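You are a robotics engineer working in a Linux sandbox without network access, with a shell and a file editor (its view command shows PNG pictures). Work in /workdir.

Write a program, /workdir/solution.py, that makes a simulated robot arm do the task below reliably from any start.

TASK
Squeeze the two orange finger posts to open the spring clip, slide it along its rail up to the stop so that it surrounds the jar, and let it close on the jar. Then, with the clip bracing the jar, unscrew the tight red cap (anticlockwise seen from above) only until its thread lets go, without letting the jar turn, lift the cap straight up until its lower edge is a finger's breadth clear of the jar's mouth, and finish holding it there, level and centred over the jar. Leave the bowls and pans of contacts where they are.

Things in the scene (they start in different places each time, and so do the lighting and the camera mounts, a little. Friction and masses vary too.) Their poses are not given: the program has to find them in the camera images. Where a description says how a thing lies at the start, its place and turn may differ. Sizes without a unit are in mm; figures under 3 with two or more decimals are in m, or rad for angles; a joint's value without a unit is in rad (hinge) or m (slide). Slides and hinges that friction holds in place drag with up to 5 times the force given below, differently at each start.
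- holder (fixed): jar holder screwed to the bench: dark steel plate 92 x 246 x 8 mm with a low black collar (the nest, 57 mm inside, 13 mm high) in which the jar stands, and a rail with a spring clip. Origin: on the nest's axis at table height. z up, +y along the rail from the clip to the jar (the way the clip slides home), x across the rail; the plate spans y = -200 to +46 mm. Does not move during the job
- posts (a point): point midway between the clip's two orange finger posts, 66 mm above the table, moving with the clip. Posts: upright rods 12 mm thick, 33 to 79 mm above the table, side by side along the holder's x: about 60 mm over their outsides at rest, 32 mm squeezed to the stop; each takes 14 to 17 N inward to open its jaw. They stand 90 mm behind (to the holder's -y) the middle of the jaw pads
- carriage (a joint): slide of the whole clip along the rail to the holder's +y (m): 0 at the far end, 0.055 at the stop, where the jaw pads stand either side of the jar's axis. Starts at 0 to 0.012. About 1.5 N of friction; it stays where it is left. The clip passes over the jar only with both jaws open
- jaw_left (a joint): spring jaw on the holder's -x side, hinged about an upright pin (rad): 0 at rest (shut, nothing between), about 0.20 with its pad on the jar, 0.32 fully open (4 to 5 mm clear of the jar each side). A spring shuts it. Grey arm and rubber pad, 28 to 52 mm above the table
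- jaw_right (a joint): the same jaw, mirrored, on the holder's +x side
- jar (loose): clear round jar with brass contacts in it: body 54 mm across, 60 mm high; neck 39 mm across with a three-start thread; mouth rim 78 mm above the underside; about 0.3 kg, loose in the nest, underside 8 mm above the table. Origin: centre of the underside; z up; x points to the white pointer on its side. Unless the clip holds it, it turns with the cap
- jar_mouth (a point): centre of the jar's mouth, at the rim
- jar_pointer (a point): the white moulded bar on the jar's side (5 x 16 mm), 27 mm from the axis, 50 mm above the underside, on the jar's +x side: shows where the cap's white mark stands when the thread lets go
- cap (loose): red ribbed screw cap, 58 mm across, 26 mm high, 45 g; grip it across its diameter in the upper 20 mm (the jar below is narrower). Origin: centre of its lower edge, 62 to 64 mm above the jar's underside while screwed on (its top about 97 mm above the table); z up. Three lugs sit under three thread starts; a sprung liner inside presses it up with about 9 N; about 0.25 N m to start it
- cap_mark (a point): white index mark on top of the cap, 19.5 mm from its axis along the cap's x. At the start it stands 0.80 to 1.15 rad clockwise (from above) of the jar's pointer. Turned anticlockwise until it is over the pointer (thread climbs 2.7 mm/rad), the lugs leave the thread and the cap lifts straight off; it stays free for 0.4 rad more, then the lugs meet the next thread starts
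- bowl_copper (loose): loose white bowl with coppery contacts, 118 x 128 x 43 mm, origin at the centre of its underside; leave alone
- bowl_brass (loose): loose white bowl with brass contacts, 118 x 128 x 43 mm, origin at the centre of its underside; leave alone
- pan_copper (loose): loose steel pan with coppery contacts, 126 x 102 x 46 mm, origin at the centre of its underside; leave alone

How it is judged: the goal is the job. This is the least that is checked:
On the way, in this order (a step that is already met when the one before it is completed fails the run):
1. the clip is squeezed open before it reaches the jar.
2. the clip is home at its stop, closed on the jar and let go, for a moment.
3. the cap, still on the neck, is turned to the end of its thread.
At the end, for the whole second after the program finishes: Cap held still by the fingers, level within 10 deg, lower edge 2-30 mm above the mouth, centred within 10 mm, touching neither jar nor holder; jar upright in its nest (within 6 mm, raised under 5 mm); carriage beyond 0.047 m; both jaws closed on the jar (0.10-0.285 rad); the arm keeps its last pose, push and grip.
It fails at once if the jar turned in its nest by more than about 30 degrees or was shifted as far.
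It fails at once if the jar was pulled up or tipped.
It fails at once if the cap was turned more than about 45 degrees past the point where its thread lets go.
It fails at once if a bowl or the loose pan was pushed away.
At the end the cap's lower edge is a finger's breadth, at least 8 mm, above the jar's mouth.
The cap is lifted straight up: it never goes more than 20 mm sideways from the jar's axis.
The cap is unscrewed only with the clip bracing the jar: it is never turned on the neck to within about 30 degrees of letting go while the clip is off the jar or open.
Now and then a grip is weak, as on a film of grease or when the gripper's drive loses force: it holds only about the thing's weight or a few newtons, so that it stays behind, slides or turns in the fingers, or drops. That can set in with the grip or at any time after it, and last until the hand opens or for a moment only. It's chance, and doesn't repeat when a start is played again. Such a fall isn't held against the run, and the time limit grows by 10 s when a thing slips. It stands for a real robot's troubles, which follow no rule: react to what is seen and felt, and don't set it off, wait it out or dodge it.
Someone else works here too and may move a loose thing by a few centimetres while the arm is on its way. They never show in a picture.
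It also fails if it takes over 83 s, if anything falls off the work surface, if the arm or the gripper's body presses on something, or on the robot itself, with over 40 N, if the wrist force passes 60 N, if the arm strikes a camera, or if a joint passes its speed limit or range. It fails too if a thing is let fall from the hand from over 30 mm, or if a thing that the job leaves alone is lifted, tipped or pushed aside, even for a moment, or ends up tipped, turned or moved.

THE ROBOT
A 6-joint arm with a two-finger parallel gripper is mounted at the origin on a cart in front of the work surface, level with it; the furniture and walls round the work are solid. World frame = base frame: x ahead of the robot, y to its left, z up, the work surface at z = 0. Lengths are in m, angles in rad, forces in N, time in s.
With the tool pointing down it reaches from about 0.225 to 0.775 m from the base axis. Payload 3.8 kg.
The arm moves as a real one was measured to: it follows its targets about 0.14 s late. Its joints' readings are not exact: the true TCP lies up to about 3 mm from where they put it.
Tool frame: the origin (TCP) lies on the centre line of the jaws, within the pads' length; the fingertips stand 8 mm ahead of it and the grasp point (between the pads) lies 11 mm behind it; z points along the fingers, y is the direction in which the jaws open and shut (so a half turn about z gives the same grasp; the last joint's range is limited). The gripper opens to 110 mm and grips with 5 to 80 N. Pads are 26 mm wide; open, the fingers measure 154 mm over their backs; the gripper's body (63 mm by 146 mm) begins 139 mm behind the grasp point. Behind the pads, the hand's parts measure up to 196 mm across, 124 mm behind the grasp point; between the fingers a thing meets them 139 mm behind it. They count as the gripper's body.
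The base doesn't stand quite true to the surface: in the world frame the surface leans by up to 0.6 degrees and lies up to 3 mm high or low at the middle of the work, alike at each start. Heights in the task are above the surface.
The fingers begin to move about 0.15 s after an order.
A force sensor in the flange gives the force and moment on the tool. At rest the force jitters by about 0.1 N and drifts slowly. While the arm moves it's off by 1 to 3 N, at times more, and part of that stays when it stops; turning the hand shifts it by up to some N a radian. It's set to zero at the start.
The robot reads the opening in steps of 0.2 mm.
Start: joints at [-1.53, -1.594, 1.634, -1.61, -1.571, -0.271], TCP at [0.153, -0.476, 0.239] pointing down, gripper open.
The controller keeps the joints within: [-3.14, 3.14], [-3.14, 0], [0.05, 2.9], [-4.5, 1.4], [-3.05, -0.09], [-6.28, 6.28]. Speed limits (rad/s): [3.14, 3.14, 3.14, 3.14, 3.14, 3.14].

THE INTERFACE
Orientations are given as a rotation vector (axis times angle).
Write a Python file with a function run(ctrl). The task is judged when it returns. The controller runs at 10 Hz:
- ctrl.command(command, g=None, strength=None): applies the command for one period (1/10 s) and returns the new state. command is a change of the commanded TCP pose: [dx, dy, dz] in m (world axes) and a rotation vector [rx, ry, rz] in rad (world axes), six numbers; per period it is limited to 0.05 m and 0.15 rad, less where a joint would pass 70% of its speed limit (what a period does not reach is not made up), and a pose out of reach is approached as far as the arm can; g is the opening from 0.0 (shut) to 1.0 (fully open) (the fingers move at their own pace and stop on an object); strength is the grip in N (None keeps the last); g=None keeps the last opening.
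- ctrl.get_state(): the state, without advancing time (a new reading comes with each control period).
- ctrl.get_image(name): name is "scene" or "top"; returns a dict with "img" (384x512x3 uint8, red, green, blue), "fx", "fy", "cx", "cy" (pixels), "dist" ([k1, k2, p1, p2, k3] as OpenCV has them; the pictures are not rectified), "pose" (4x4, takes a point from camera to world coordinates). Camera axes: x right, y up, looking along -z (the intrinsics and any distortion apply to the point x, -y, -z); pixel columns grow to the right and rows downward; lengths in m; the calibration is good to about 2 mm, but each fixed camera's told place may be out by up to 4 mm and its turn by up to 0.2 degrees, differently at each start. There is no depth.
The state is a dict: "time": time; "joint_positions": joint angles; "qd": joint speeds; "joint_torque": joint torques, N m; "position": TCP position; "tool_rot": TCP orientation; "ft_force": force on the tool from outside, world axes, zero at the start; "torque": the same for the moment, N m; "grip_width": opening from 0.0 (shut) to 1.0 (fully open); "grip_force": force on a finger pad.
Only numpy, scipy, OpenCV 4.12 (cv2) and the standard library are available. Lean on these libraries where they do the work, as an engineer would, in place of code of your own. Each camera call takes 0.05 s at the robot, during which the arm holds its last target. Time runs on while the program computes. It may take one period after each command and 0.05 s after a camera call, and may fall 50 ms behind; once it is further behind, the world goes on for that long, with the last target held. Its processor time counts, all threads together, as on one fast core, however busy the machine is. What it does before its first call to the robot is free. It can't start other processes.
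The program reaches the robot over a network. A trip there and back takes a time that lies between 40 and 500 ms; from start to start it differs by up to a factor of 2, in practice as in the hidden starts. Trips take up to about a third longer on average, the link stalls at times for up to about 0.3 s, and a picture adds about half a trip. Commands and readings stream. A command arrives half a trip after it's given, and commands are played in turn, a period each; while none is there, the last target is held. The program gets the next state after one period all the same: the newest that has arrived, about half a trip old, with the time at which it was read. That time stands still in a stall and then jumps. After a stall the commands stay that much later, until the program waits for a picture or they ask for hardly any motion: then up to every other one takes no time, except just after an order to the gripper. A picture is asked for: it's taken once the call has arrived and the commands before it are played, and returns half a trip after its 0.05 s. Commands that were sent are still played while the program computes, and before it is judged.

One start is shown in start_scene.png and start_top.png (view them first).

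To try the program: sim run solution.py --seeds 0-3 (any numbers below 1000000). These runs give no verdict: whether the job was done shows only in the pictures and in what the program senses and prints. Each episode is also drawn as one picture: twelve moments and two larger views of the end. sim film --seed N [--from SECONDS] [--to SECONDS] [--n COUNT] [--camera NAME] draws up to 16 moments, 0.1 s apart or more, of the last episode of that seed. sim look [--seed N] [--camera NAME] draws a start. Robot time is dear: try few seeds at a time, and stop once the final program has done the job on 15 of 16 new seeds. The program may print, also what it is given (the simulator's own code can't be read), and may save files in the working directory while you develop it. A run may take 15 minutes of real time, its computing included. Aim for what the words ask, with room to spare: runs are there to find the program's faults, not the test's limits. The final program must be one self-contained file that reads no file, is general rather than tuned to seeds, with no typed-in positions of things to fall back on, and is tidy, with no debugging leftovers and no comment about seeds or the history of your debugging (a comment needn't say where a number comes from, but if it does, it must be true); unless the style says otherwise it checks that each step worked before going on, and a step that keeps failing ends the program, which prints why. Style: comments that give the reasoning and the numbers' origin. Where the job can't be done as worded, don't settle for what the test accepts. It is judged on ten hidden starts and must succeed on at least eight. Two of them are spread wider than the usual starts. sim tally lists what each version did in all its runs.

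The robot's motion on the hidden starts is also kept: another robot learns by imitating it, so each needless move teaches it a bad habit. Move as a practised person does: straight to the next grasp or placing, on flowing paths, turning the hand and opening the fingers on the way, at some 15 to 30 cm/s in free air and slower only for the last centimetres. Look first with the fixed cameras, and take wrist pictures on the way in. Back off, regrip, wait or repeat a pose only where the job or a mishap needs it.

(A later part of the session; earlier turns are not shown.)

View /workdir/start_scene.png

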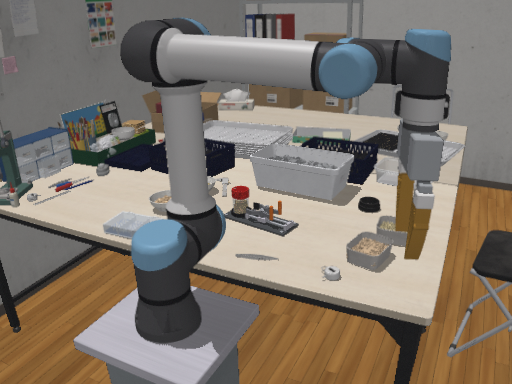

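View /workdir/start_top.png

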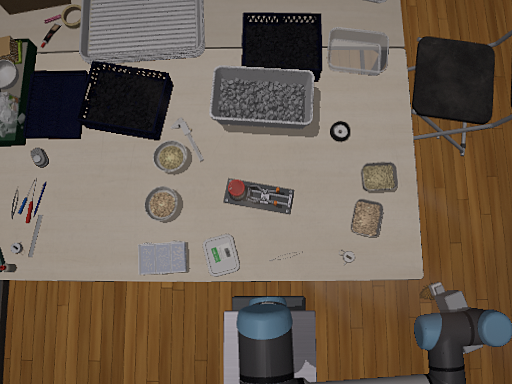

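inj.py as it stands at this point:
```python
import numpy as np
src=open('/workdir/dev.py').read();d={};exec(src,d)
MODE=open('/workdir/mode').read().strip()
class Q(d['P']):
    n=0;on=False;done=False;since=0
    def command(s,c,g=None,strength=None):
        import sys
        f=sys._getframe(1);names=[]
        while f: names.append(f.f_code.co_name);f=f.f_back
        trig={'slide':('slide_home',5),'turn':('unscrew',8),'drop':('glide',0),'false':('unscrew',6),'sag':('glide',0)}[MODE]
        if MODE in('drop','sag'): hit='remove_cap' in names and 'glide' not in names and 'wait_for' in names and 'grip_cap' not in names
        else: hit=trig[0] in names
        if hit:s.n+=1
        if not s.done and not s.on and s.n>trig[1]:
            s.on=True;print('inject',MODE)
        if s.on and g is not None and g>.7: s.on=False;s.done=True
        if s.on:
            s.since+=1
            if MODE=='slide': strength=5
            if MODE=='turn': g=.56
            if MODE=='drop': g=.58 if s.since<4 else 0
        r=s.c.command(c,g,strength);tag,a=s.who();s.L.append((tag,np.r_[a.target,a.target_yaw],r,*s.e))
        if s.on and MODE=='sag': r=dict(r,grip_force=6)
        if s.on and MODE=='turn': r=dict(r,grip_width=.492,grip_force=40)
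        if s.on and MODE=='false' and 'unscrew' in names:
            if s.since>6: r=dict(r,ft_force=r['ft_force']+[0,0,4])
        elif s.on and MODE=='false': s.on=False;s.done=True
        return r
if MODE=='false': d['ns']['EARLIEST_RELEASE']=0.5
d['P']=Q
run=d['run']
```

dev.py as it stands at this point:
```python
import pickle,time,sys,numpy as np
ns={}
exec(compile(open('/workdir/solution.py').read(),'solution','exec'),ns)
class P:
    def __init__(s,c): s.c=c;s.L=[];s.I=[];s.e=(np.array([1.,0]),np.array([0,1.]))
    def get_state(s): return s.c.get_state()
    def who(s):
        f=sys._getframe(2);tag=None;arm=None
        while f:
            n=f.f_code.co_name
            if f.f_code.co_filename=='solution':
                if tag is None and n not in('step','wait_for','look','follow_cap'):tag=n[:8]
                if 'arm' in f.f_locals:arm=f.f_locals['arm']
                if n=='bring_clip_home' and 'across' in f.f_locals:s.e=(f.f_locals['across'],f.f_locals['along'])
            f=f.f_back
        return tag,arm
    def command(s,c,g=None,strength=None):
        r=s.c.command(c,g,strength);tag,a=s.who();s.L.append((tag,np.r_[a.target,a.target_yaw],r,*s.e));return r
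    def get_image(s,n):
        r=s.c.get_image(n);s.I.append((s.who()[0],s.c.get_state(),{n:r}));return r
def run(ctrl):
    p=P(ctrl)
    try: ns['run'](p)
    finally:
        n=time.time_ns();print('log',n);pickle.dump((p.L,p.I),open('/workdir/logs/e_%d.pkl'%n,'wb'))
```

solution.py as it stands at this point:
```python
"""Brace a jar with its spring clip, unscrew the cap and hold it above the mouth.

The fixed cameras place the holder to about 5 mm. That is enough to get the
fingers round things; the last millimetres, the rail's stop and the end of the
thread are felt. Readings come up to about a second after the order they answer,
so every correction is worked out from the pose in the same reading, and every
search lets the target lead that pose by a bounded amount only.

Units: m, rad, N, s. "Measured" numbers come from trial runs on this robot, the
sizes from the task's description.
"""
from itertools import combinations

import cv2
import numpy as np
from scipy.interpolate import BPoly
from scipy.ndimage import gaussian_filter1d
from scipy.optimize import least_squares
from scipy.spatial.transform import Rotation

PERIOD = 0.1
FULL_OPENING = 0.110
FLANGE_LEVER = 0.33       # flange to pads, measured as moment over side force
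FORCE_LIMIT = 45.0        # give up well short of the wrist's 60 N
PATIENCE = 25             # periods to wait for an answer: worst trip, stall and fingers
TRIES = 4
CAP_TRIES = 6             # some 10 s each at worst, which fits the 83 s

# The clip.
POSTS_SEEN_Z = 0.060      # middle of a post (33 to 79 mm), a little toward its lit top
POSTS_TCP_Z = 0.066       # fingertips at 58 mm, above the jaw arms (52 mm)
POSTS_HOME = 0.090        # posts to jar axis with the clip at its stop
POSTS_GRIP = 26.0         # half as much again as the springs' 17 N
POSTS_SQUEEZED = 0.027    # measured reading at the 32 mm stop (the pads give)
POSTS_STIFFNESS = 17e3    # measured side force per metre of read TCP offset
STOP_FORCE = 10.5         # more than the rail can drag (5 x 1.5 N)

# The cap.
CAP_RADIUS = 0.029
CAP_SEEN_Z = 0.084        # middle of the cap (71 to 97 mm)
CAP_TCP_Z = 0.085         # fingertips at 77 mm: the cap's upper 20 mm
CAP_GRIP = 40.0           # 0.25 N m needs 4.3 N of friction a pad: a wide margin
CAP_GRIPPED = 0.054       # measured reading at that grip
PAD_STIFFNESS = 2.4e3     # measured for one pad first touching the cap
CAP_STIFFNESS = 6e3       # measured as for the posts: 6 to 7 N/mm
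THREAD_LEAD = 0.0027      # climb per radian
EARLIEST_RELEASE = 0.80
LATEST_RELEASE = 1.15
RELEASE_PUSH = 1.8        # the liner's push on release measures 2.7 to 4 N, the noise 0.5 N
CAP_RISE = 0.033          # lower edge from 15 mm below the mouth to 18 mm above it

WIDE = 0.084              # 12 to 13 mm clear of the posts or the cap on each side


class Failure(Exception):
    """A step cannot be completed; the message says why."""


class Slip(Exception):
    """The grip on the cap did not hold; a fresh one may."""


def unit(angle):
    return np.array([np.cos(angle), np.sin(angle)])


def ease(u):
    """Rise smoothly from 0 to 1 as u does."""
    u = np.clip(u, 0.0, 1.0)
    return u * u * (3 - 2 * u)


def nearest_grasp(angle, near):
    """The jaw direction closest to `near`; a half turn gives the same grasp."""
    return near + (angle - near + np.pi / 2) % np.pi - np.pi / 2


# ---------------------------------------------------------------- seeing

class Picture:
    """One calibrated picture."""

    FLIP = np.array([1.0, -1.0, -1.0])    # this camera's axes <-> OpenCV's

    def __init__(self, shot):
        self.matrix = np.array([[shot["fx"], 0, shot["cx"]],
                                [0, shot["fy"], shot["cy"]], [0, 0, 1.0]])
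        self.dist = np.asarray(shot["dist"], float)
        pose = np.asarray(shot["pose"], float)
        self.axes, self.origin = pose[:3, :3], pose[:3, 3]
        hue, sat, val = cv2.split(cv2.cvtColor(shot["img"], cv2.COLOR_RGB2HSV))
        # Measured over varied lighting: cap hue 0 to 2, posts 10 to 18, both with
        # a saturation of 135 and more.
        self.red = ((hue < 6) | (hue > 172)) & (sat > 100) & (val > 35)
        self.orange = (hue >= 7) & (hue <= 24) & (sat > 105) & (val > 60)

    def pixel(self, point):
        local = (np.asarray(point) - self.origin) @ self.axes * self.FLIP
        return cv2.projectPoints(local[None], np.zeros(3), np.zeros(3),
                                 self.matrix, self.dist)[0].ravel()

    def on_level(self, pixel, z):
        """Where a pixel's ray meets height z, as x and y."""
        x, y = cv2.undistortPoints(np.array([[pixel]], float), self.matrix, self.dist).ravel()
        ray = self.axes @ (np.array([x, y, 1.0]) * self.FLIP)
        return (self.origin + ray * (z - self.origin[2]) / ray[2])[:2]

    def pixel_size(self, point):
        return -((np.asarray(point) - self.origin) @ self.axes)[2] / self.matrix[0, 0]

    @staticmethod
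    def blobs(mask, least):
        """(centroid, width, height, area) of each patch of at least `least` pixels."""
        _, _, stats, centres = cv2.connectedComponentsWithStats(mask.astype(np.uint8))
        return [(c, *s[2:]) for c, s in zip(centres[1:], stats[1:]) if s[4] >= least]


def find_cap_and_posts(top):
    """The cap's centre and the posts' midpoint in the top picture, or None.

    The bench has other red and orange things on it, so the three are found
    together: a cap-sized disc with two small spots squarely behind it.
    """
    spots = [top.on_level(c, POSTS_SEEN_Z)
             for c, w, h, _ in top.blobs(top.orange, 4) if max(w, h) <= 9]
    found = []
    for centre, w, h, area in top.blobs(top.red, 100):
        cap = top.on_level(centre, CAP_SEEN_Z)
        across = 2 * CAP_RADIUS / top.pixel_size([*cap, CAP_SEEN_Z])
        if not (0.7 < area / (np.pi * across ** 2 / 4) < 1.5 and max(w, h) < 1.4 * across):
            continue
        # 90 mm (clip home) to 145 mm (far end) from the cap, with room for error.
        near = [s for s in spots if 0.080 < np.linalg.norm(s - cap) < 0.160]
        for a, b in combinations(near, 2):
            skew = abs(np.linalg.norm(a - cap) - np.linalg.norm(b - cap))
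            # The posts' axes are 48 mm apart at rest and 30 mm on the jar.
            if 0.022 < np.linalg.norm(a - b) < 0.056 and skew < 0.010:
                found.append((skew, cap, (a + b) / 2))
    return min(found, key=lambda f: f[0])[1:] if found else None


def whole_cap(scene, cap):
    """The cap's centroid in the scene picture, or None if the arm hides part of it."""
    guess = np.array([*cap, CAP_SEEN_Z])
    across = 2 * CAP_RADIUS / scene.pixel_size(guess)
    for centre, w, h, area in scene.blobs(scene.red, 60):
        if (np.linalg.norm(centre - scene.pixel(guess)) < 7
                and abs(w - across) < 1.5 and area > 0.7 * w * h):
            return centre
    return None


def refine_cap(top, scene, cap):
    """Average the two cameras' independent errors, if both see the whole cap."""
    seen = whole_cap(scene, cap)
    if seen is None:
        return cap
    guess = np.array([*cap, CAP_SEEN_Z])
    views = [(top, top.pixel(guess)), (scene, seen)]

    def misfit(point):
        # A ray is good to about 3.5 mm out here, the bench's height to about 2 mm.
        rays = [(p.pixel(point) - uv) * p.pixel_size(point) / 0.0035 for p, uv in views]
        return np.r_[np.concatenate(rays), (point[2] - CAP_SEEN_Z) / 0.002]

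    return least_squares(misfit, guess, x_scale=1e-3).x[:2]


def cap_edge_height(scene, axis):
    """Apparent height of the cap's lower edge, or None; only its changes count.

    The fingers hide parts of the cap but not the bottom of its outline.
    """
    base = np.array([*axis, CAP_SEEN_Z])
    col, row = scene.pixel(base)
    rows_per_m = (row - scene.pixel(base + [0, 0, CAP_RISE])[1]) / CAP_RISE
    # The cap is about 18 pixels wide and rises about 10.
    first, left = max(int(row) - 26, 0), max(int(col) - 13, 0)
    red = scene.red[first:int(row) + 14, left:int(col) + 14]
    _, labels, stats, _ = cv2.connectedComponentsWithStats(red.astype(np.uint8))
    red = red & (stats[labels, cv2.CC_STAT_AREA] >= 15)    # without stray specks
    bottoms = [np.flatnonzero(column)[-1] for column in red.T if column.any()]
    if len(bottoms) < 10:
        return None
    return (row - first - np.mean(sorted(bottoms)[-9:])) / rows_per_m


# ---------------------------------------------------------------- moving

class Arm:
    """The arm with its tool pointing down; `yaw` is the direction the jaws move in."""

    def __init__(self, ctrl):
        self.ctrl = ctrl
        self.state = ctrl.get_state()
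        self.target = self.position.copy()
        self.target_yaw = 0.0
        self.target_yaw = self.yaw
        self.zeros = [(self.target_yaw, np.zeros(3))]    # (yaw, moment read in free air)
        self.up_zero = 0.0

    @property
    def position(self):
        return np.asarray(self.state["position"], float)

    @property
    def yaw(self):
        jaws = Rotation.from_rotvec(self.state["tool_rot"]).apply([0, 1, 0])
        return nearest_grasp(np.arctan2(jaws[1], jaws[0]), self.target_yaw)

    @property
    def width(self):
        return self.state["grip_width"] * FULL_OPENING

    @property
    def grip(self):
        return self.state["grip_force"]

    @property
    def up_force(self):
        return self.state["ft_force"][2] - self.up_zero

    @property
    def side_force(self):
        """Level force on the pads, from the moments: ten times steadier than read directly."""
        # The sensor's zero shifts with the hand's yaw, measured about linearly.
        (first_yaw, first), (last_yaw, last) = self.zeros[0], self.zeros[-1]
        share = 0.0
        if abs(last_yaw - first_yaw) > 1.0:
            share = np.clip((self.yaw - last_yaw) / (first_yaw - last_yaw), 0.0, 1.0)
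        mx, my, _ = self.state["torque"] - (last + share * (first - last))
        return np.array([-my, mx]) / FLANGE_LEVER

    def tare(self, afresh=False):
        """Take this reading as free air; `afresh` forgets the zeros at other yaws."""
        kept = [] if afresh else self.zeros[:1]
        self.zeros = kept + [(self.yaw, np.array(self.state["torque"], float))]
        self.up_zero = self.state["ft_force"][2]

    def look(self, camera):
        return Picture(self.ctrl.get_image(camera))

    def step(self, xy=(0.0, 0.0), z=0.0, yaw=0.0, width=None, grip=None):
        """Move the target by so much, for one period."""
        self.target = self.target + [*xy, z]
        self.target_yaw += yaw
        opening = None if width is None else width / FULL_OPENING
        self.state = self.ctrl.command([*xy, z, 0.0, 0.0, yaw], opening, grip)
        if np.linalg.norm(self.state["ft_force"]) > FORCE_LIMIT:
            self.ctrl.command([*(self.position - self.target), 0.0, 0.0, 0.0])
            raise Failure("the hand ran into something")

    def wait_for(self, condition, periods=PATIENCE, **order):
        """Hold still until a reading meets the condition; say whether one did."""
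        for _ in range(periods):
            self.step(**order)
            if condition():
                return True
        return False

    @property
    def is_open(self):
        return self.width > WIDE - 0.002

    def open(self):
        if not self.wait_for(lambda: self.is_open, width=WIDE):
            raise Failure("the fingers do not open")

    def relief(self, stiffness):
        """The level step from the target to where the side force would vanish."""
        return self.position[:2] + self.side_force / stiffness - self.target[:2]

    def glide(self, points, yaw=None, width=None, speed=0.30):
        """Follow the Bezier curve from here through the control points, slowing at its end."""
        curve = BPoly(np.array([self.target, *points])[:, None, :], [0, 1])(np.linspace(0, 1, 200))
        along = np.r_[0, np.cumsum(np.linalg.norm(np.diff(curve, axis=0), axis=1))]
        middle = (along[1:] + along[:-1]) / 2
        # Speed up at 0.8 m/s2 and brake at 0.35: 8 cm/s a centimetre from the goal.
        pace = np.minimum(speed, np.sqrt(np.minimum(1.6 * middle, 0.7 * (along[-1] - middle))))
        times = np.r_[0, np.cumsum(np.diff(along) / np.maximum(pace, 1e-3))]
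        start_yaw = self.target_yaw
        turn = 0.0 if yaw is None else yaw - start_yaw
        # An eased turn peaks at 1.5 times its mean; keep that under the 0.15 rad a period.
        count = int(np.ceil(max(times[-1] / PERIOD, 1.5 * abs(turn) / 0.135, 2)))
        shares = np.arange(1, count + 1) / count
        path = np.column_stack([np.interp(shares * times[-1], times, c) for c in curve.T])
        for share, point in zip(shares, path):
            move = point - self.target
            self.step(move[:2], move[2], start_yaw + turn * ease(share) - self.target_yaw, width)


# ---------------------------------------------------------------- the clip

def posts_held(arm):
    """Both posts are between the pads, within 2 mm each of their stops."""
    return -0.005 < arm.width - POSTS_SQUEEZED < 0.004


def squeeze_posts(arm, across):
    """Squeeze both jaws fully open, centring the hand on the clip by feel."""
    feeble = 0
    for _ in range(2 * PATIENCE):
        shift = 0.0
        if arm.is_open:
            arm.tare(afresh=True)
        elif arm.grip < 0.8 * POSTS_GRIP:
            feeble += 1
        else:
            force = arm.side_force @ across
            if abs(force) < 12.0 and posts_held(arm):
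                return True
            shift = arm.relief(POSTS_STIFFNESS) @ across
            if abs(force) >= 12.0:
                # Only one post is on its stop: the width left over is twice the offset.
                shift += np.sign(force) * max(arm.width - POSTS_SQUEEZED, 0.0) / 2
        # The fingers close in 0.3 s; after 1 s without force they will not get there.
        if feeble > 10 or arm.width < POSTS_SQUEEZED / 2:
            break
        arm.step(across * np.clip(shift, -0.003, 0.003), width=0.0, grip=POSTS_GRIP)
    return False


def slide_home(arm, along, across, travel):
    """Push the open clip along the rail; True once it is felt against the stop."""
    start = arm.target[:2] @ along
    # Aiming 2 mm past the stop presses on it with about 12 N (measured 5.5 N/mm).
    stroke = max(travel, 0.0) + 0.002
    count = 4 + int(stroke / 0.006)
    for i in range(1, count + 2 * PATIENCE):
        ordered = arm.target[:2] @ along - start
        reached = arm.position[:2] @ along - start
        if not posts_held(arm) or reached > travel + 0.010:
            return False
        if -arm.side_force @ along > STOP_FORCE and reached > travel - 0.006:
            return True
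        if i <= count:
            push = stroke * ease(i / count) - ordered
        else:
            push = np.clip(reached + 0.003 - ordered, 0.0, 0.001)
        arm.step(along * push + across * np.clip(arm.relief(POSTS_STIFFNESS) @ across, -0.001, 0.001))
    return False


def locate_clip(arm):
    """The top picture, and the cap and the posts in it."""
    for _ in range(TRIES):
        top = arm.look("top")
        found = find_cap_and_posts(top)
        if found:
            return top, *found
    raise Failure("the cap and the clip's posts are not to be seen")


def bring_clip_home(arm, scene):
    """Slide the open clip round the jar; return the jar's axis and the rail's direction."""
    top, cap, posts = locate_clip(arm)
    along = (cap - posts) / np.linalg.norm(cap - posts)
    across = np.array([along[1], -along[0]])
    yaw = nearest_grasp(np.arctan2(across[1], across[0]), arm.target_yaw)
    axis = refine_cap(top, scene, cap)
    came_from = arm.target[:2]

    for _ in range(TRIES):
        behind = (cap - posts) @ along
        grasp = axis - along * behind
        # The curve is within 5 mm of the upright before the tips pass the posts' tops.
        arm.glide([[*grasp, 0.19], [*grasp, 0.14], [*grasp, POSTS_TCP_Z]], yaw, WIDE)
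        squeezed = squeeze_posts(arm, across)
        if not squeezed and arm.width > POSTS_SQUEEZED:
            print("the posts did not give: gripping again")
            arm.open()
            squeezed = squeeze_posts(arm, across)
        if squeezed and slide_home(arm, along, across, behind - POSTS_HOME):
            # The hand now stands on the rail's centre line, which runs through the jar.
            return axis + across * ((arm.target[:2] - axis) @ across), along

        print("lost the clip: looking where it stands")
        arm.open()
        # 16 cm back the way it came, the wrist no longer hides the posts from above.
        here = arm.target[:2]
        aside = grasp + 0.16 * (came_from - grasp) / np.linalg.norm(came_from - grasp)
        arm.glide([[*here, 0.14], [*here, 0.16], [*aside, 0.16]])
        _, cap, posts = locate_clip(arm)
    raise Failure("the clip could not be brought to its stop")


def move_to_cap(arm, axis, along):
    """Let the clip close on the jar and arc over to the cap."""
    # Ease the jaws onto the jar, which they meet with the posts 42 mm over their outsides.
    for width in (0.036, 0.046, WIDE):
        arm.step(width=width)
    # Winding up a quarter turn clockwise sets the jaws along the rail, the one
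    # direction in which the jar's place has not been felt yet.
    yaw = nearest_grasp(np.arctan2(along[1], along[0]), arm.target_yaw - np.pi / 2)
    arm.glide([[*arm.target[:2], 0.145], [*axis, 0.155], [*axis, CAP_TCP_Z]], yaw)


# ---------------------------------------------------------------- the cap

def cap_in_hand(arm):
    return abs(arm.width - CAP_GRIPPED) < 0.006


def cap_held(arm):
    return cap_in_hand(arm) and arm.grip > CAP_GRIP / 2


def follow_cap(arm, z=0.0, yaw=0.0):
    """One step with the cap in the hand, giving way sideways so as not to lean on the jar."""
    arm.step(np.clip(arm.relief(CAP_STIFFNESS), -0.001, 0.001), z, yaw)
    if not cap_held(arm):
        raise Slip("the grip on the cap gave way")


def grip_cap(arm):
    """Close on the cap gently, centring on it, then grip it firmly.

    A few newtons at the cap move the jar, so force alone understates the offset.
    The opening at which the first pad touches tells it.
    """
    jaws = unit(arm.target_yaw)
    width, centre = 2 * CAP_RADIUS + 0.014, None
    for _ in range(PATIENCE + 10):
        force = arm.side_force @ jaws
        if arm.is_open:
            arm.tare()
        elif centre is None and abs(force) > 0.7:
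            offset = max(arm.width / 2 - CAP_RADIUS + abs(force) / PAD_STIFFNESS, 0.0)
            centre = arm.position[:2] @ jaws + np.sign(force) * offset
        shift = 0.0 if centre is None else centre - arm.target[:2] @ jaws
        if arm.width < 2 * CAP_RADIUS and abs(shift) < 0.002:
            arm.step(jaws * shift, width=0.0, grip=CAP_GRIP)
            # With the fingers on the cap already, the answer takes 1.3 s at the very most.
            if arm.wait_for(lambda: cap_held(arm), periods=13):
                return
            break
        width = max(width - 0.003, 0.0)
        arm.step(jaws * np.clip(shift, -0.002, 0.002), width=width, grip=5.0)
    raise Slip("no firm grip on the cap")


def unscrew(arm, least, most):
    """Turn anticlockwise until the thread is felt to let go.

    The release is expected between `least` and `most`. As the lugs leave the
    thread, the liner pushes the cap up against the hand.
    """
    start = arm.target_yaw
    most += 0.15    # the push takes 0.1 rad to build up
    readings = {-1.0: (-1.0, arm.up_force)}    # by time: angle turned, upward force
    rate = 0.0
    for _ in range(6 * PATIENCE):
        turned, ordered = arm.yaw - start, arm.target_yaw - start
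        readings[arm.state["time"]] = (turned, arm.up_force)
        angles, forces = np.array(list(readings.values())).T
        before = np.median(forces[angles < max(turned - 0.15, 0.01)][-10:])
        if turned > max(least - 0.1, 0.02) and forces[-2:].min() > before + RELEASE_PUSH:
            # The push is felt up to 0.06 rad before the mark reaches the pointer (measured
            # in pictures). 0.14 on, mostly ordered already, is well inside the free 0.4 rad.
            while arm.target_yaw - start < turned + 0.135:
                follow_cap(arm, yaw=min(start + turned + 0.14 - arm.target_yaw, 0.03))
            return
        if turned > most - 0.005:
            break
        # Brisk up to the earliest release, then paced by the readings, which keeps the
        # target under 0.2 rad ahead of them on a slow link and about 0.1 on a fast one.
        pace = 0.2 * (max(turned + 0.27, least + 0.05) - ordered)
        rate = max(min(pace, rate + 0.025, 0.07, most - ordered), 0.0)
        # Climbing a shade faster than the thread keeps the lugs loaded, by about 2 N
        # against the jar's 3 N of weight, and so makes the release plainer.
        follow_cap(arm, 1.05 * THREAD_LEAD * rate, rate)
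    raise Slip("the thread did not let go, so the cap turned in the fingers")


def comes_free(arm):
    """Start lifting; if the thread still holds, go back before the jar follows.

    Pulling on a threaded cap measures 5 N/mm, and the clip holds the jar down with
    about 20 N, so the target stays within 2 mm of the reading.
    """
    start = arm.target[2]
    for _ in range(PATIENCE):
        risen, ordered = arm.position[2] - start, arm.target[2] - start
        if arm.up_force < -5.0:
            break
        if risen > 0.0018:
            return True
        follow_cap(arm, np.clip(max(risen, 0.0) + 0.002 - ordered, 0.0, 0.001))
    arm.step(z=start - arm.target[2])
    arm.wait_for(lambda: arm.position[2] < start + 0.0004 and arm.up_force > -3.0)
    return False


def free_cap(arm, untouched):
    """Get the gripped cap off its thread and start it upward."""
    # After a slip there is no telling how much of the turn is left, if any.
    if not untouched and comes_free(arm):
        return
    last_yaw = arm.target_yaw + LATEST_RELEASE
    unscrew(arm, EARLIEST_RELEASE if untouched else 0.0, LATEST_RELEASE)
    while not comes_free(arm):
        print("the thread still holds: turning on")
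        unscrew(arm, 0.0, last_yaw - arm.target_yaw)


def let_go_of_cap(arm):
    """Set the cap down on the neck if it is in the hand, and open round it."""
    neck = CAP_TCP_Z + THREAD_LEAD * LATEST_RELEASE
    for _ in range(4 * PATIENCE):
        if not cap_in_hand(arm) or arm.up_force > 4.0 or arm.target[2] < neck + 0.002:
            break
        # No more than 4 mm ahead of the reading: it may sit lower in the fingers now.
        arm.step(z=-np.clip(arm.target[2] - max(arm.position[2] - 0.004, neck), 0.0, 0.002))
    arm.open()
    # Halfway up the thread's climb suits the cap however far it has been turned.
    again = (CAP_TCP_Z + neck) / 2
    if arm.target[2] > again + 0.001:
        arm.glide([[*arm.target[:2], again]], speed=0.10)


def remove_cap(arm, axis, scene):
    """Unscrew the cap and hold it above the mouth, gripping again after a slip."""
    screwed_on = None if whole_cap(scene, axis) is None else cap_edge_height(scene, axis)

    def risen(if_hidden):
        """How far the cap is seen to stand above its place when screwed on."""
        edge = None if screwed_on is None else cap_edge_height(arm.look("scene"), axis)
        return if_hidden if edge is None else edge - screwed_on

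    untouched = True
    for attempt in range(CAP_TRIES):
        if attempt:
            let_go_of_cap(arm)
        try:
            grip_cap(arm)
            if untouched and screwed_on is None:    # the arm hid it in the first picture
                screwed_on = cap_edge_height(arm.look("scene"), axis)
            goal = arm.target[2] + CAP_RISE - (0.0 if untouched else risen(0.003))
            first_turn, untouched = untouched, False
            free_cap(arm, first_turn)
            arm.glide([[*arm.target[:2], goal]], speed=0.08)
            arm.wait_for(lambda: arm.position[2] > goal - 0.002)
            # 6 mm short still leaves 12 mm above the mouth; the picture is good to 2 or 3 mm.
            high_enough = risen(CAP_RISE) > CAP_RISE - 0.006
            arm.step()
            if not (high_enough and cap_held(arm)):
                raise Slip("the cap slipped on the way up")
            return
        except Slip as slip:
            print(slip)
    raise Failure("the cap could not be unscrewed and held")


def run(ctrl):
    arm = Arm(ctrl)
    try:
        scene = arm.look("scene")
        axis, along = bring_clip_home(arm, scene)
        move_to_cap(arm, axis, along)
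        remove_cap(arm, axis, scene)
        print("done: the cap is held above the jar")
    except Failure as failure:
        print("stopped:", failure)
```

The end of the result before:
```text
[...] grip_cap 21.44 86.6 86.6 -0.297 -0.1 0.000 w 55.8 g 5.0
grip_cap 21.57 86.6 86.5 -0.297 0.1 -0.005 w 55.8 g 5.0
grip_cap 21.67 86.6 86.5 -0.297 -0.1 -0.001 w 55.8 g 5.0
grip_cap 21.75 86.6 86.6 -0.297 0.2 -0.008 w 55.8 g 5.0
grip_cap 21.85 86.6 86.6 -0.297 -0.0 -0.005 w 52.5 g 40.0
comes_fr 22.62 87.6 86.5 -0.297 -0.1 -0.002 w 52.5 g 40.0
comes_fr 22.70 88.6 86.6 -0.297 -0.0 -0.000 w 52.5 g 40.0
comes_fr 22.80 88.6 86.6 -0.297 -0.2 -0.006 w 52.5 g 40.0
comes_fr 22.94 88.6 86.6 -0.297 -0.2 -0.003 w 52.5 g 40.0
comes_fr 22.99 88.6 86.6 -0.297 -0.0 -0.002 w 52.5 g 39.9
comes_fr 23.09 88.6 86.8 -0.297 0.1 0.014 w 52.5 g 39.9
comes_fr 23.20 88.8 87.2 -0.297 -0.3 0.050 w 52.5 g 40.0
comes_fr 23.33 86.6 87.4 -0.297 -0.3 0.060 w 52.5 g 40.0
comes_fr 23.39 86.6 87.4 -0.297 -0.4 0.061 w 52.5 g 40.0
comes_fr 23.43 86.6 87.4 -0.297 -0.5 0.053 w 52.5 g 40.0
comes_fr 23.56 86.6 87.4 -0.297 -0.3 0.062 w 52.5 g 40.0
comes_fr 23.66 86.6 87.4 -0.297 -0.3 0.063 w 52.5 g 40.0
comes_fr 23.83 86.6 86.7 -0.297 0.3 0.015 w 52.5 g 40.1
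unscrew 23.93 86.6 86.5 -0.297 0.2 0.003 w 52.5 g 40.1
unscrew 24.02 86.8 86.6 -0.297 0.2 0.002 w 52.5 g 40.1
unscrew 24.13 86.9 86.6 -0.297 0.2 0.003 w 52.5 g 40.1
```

```bash
cd /workdir; python3 - <<'E'
s=open('solution.py').read()
def rep(a,b):
    global s
    assert s.count(a)==1,a
    s=s.replace(a,b)
def between(a,b,new):
    global s
    i=s.index(a);j=s.index(b,i) if b else len(s)
    s=s[:i]+new+s[j:]
rep("from scipy.ndimage import gaussian_filter1d\n","")
rep("TRIES = 4\nCAP_TRIES = 6             # some 10 s each at worst, which fits the 83 s\n",
    "CLIP_TRIES = 4\nCAP_TRIES = 8             # a fresh grip takes about 4 s, a fresh turn 6 s more\n")
s=s.replace("range(TRIES)","range(CLIP_TRIES)")
rep('''        arm.step(along * push + across * np.clip(arm.relief(POSTS_STIFFNESS) @ across, -0.001, 0.001))''',
'''        shift = np.clip(arm.relief(POSTS_STIFFNESS) @ across, -0.001, 0.001)
        arm.step(along * push + across * shift)''')
rep('''    return cap_in_hand(arm) and arm.grip > CAP_GRIP / 2''','''    # A sound grip measures within 1 N of its order; slipping ones read 30 N or less.
    return cap_in_hand(arm) and arm.grip > 0.9 * CAP_GRIP''')
rep("RELEASE_PUSH = 1.8 ","THREAD_PULL = 5.0         # ten times the cap's weight: the jar is coming along\nRELEASE_PUSH = 1.8 ")
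between("def comes_free","def let_go_of_cap",'''def lift(arm, goal):
    """Lift the cap straight up to `goal`; False, easing off, if the thread still holds.

    Pulling on a threaded cap measures 5 N/mm, and the jar slides up in the clip at
    20 N. Feeling no pull proves little, since the fingers may be sliding and may
    bite again. So the target keeps close to the reading all the way, unless the
    liner has been felt pushing the loose cap up.
    """
    start = arm.target[2]
    pushed = False
    for _ in range(6 * PATIENCE):
        height = max(arm.position[2], start)
        clear = height > start + 0.0018
        if arm.up_force < -THREAD_PULL:
            # Back to where the pull began: the fingers give 1 mm under 11 N.
            slack = arm.position[2] + arm.up_force / 11e3
            arm.step(z=slack - arm.target[2])
            arm.wait_for(lambda: arm.up_force > -THREAD_PULL / 2)
            if slack > start + 0.002:
                raise Slip("the fingers slid up the cap")
            return False
        pushed = pushed or arm.up_force > 1.2
        if clear and pushed:
            arm.glide([[*arm.target[:2], goal]], speed=0.08)
            arm.wait_for(lambda: arm.position[2] > goal - 0.002)
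            return True
        if height > goal - 0.002:
            return True
        ahead = min(height + (0.005 if clear else 0.002), goal)
        follow_cap(arm, np.clip(ahead - arm.target[2], 0.0, 0.0012))
    raise Failure("the arm does not rise")


def unscrew_and_lift(arm, goal, untouched):
    """Take the gripped cap off its thread and up to `goal`."""
    # After a slip there is no telling how much of the turn is left, if any.
    if not untouched and lift(arm, goal):
        return
    last_yaw = arm.target_yaw + LATEST_RELEASE
    unscrew(arm, EARLIEST_RELEASE if untouched else 0.0, LATEST_RELEASE)
    while not lift(arm, goal):
        print("the thread still holds: turning on")
        unscrew(arm, 0.0, last_yaw - arm.target_yaw)


''')
rep('''            free_cap(arm, first_turn)
            arm.glide([[*arm.target[:2], goal]], speed=0.08)
            arm.wait_for(lambda: arm.position[2] > goal - 0.002)
''','''            unscrew_and_lift(arm, goal, first_turn)
''')
rep('''            if not (high_enough and''','''            if arm.up_force < -THREAD_PULL:
                raise Failure("the jar came up with the cap")
            if not (high_enough and''')
open('solution.py','w').write(s)
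s=open('inj.py').read()
s=s.replace("'sag':('glide',0)}","'sag':('glide',0),'bite':('unscrew',8)}").replace("hit='remove_cap' in names and","hit='lift' in names and")
s=s.replace("        if s.on and MODE=='turn': r=","        if MODE=='bite' and 'lift' in names and 2<s.k<16: r=dict(r,grip_width=.492,grip_force=40)\n        if s.on and MODE in('turn','bite'): r=")
s=s.replace("            if MODE=='turn': g=.56\n","            if MODE in('turn','bite'): g=.56\n")
s=s.replace("        r=s.c.command(c,g,strength)","        if MODE=='bite' and 'lift' in names:\n            s.k+=1\n            if s.k<=10: g=.56\n            if s.k==11: g=0\n        r=s.c.command(c,g,strength)").replace("n=0;on","k=0;n=0;on").replace("2<s.k<16","s.k<19")
open('inj.py','w').write(s)
E
python3 -m pyflakes solution.py; python3 ang.py 10; for p in bite:11 drop:17; do echo ${p%:*} > mode; sim run inj.py --seeds ${p#*:} | grep -v drawn; done; sim run dev.py --seeds 18-21 | grep -v drawn; python3 plot.py 6
```

View /workdir/pics/plot.png

```text
198120 facing -0.52 contrast 67 mark->pointer 1.47 felt 1.04 turn 1.16
491014 facing -0.10 contrast 14 mark->pointer 0.74 felt 2.38 turn 2.52
090507 facing 0.57 contrast 95 mark->pointer 0.53 felt 1.08 turn 1.20
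663017 facing -0.42 contrast 22 mark->pointer 1.39 felt 1.14 turn 1.29
360772 facing 0.94 contrast 45 mark->pointer 0.98 felt 1.30 turn 1.30
795691 facing -0.01 contrast 2 mark->pointer 0.95 felt 0.78 turn 0.92
465529 facing 0.22 contrast 8 mark->pointer 0.80 felt 0.85 turn 0.99
131003 facing 0.93 contrast 35 mark->pointer 0.88 felt 0.78 turn 0.92
596411 facing -0.57 contrast 28 mark->pointer 1.49 felt 1.25 turn 1.39
seed 11: ran (34.05 s)
  peaks (forces smoothed over 0.04 s; joint_speed as a share of its limit): {'wrist_N': 26.22, 'joint_speed': 0.46}
  printed:
    inject bite
    the thread did not let go, so the cap turned in the fingers
    the fingers slid up the cap
    done: the cap is held above the jar
    log 1799224871923113249
1 run
seed 17: ran (28.51 s)
  peaks (forces smoothed over 0.04 s; joint_speed as a share of its limit): {'wrist_N': 20.33, 'joint_speed': 0.46}
  printed:
    inject drop
    the cap slipped on the way up
    done: the cap is held above the jar
    log 1799224944585718448
1 run
seed 18: ran (15.62 s)
  peaks (forces smoothed over 0.04 s; joint_speed as a share of its limit): {'wrist_N': 15.92, 'joint_speed': 0.48}
  printed:
    done: the cap is held above the jar
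    log 1799224999342005680
seed 19: ran (16.47 s)
  peaks (forces smoothed over 0.04 s; joint_speed as a share of its limit): {'wrist_N': 28.92, 'joint_speed': 0.47}
  printed:
    done: the cap is held above the jar
    log 1799225002508732278
seed 20: ran (18.11 s)
  peaks (forces smoothed over 0.04 s; joint_speed as a share of its limit): {'wrist_N': 19.26, 'joint_speed': 0.5}
  printed:
    done: the cap is held above the jar
    log 1799225009450970780
seed 21: ran (17.67 s)
  peaks (forces smoothed over 0.04 s; joint_speed as a share of its limit): {'wrist_N': 22.86, 'joint_speed': 0.45}
  printed:
    done: the cap is held above the jar
    log 1799225004903076338
4 run
113249 turn 1.87 felt 1.69 grip shift [-0.3  5.8] end shift [-0.5  5.7]
718448 turn 1.04 felt 0.89 grip shift [-0.  -0.3] end shift [-0.3 -0.2]
005680 turn 0.96 felt 0.85 grip shift [0.  0.2] end shift [0.2 0.5]
732278 turn 1.08 felt 0.93 grip shift [-0.  -3.4] end shift [-0.3 -1.6]
076338 turn 1.01 felt 0.85 grip shift [ 0.  -4.4] end shift [ 0.3 -3.1]
970780 turn 1.15 felt 1.00 grip shift [-0.   5.6] end shift [0.2 5.6]
```

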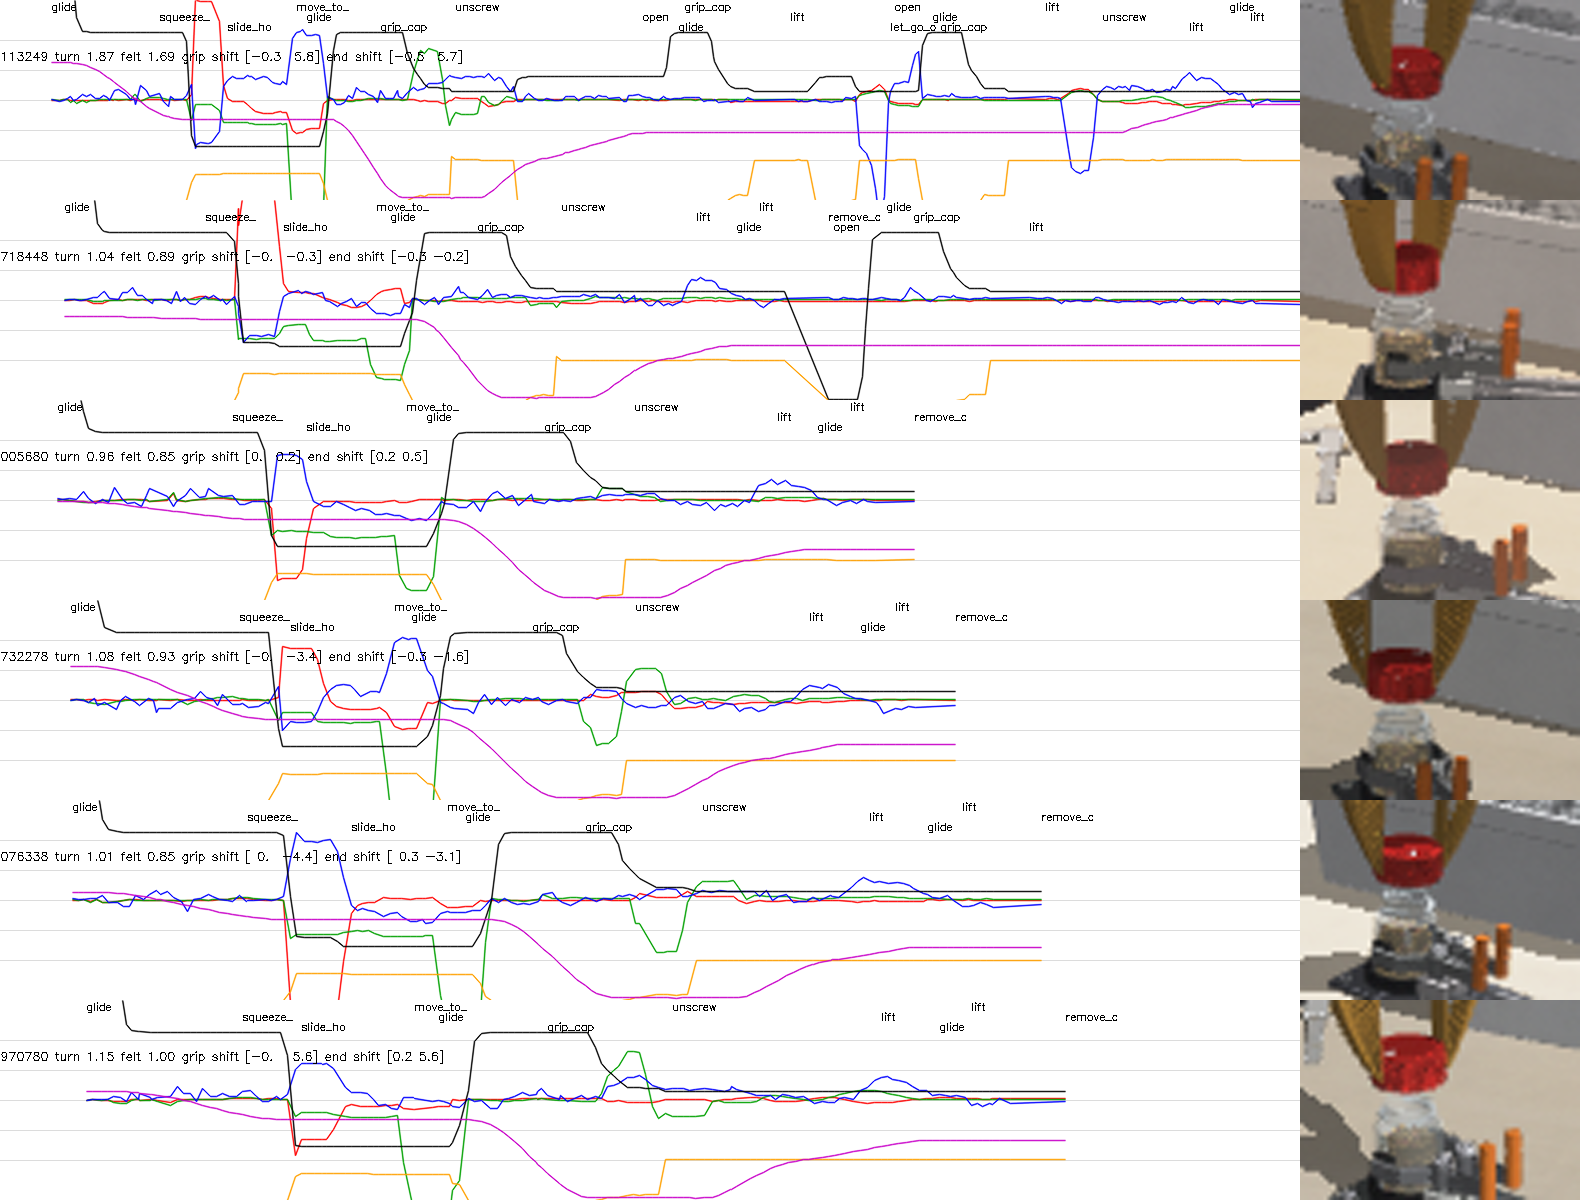

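```bash
cd /workdir; python3 - <<'E'
s=open('solution.py').read()
def rep(a,b):
    global s
    assert s.count(a)==1,a
    s=s.replace(a,b)
rep('''            # The push is felt up to 0.06 rad before the mark reaches the pointer (measured
            # in pictures). 0.14 on, mostly ordered already, is well inside the free 0.4 rad.
            while arm.target_yaw - start < turned + 0.135:
                follow_cap(arm, yaw=min(start + turned + 0.14 - arm.target_yaw, 0.03))
''','''            # The push is felt up to 0.1 rad before the mark reaches the pointer (measured
            # in pictures). 0.17 on, mostly ordered already, is well inside the free 0.4 rad.
            end = start + turned + 0.17
            while arm.target_yaw < end - 0.005:
                follow_cap(arm, yaw=min(end - arm.target_yaw, 0.03))
''')
rep("    most += 0.15    # the push takes 0.1 rad to build up","    most += 0.15    # room for the push to build up, and for the pads' twist")
rep("    # Aiming 2 mm past the stop presses on it with about 12 N (measured 5.5 N/mm).","    # Aiming 2 mm past the stop is just enough to feel it (measured 5.5 N/mm).")
rep('''        self.target_yaw = 0.0
''','''        self.target_yaw = 0.0    # picks the half turn in which the first reading is taken
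''')
rep("RELEASE_PUSH = 1.8 ","RELEASE_PUSH = 1.8 ")
rep("THREAD_PULL =","THREAD_CLIMB = THREAD_LEAD * LATEST_RELEASE\nTHREAD_PULL =")
rep("EARLIEST_RELEASE = 0.80\n","EARLIEST_RELEASE = 0.80   # the mark starts 0.80 to 1.15 rad short of the pointer\n")
rep("neck = CAP_TCP_Z + THREAD_LEAD * LATEST_RELEASE","neck = CAP_TCP_Z + THREAD_CLIMB")
rep("risen(0.003)","risen(THREAD_CLIMB)")
rep('''    @property
    def is_open(self):
        return self.width > WIDE - 0.002

''','')
rep('''    @property
    def grip(self):''','''    @property
    def is_open(self):
        return self.width > WIDE - 0.002

    @property
    def grip(self):''')
open('solution.py','w').write(s)
E
python3 -m pyflakes solution.py; awk 'length>100' solution.py; sim run solution.py --seeds 100-107; sim film --seed 100 --camera x
```

```text
seed 100: ran (17.82 s)
  peaks (forces smoothed over 0.04 s; joint_speed as a share of its limit): {'wrist_N': 31.27, 'joint_speed': 0.48}
  printed:
    done: the cap is held above the jar
seed 101: ran (18.17 s)
  peaks (forces smoothed over 0.04 s; joint_speed as a share of its limit): {'wrist_N': 22.31, 'joint_speed': 0.46}
  printed:
    done: the cap is held above the jar
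seed 102: ran (16.77 s)
  peaks (forces smoothed over 0.04 s; joint_speed as a share of its limit): {'wrist_N': 25.47, 'joint_speed': 0.47}
  printed:
    done: the cap is held above the jar
seed 103: ran (18.19 s)
  peaks (forces smoothed over 0.04 s; joint_speed as a share of its limit): {'wrist_N': 20.54, 'joint_speed': 0.48}
  printed:
    no firm grip on the cap
    done: the cap is held above the jar
seed 104: ran (18.75 s)
  peaks (forces smoothed over 0.04 s; joint_speed as a share of its limit): {'wrist_N': 21.67, 'joint_speed': 0.48}
  printed:
    no firm grip on the cap
    done: the cap is held above the jar
seed 105: ran (20.45 s)
  peaks (forces smoothed over 0.04 s; joint_speed as a share of its limit): {'wrist_N': 22.99, 'joint_speed': 0.48}
  printed:
    no firm grip on the cap
    done: the cap is held above the jar
seed 106: ran (17.12 s)
  peaks (forces smoothed over 0.04 s; joint_speed as a share of its limit): {'wrist_N': 18.69, 'joint_speed': 0.48}
  printed:
    done: the cap is held above the jar
seed 107: ran (18.56 s)
  peaks (forces smoothed over 0.04 s; joint_speed as a share of its limit): {'wrist_N': 16.11, 'joint_speed': 0.46}
  printed:
    done: the cap is held above the jar
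seed 100 drawn, picture: /workdir/pics/film_48_100.png
seed 101 drawn, picture: /workdir/pics/film_48_101.png
seed 102 drawn, picture: /workdir/pics/film_48_102.png
seed 103 drawn, picture: /workdir/pics/film_48_103.png
seed 104 drawn, picture: /workdir/pics/film_48_104.png
seed 105 drawn, picture: /workdir/pics/film_48_105.png
seed 106 drawn, picture: /workdir/pics/film_48_106.png
seed 107 drawn, picture: /workdir/pics/film_48_107.png
8 run
refused: cameras: scene, top
```

```bash
cd /workdir; sim run solution.py --seeds 108-115 | grep -v drawn; cat > ends.py <<'E'
import glob,cv2,numpy as np,sys
T=[]
for sd in range(100,116):
    im=cv2.imread(sorted(glob.glob(f'pics/film_*_{sd}.png'))[-1])[675:,600:]
    h=cv2.cvtColor(im,cv2.COLOR_BGR2HSV);m=(((h[...,0]<6)|(h[...,0]>172))&(h[...,1]>110)&(h[...,2]>40)).astype(np.uint8);m[:150]=0;m[:,:190]=0;m[:,430:]=0
    k,l,st,c=cv2.connectedComponentsWithStats(m);x,y=c[1+st[1:,4].argmax()].astype(int)
    t=cv2.resize(im[y-22:y+55,x-30:x+47],None,fx=5,fy=5,interpolation=cv2.INTER_CUBIC);cv2.putText(t,str(sd),(5,20),0,.7,(0,255,0),2);T.append(t)
cv2.imwrite('pics/ends.png',np.vstack([np.hstack(T[i:i+4]) for i in range(0,16,4)]))
E
python3 ends.py; sim tally | tail -4
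```

View /workdir/pics/ends.png

```text
seed 108: ran (17.82 s)
  peaks (forces smoothed over 0.04 s; joint_speed as a share of its limit): {'wrist_N': 16.03, 'joint_speed': 0.47}
  printed:
    done: the cap is held above the jar
seed 109: ran (17.87 s)
  peaks (forces smoothed over 0.04 s; joint_speed as a share of its limit): {'wrist_N': 23.1, 'joint_speed': 0.46}
  printed:
    done: the cap is held above the jar
seed 110: ran (16.92 s)
  peaks (forces smoothed over 0.04 s; joint_speed as a share of its limit): {'wrist_N': 21.3, 'joint_speed': 0.48}
  printed:
    done: the cap is held above the jar
seed 111: ran (16.3 s)
  peaks (forces smoothed over 0.04 s; joint_speed as a share of its limit): {'wrist_N': 18.18, 'joint_speed': 0.48}
  printed:
    done: the cap is held above the jar
seed 112: ran (16.23 s)
  peaks (forces smoothed over 0.04 s; joint_speed as a share of its limit): {'wrist_N': 24.06, 'joint_speed': 0.48}
  printed:
    done: the cap is held above the jar
seed 113: ran (21.83 s)
  peaks (forces smoothed over 0.04 s; joint_speed as a share of its limit): {'wrist_N': 21.49, 'joint_speed': 0.47}
  printed:
    the grip on the cap gave way
    done: the cap is held above the jar
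seed 114: ran (17.5 s)
  peaks (forces smoothed over 0.04 s; joint_speed as a share of its limit): {'wrist_N': 22.63, 'joint_speed': 0.47}
  printed:
    done: the cap is held above the jar
seed 115: ran (17.77 s)
  peaks (forces smoothed over 0.04 s; joint_speed as a share of its limit): {'wrist_N': 20.5, 'joint_speed': 0.46}
  printed:
    done: the cap is held above the jar
8 run
version 6, inj.py: 4 runs, on seeds 7-10; peak wrist force 32 N, highest fall 14 mm, largest shift of a thing to be left alone 2 mm
version 7, inj.py: 2 runs, on seeds 11-12; peak wrist force 27 N, highest fall 0 mm, largest shift of a thing to be left alone 27 mm
version 8, inj.py: 2 runs, on seeds 11,17; peak wrist force 26 N, highest fall 13 mm, largest shift of a thing to be left alone 2 mm
version 9, solution.py as it stands: 16 runs, on seeds 100-115; peak wrist force 31 N, highest fall 0 mm, largest shift of a thing to be left alone 2 mm
```

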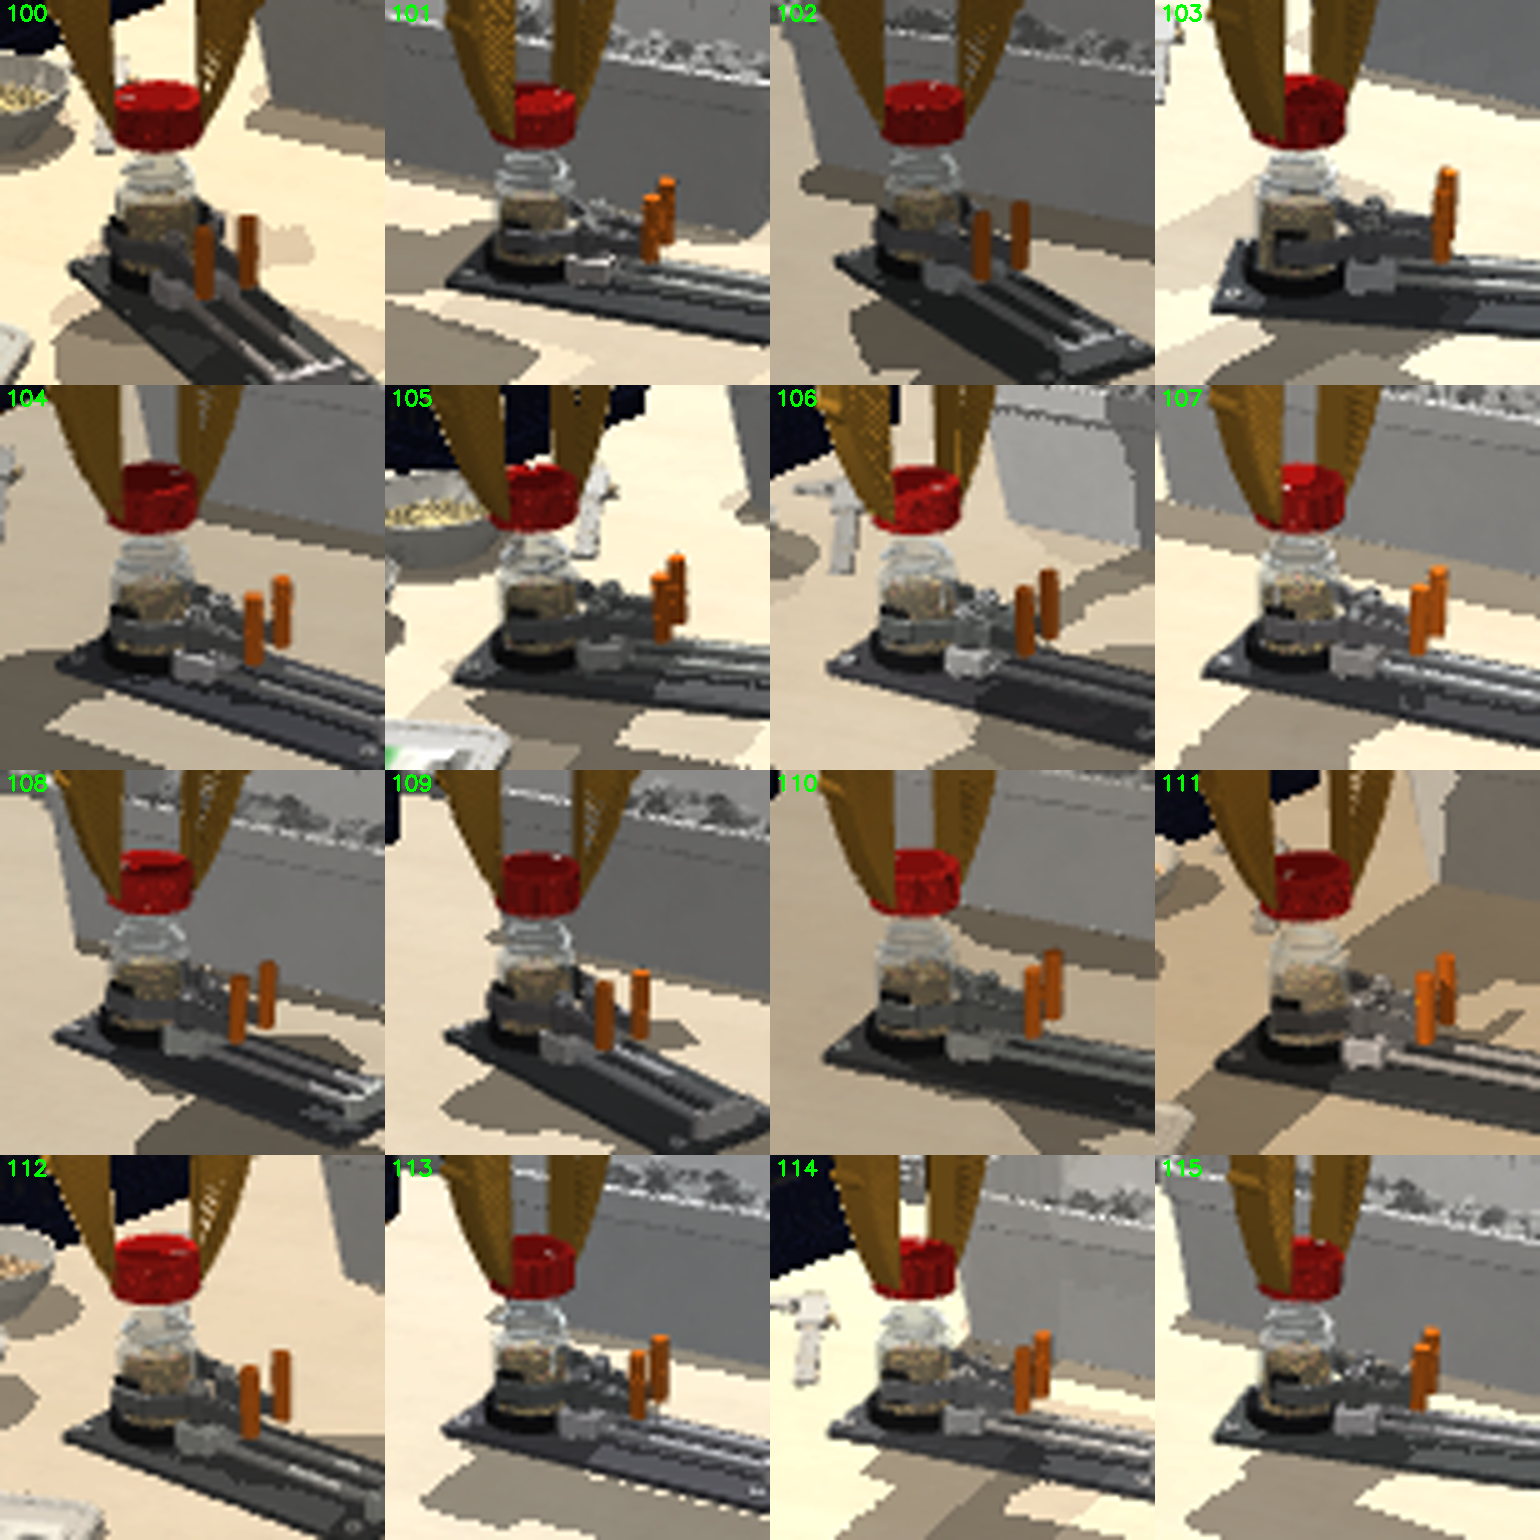

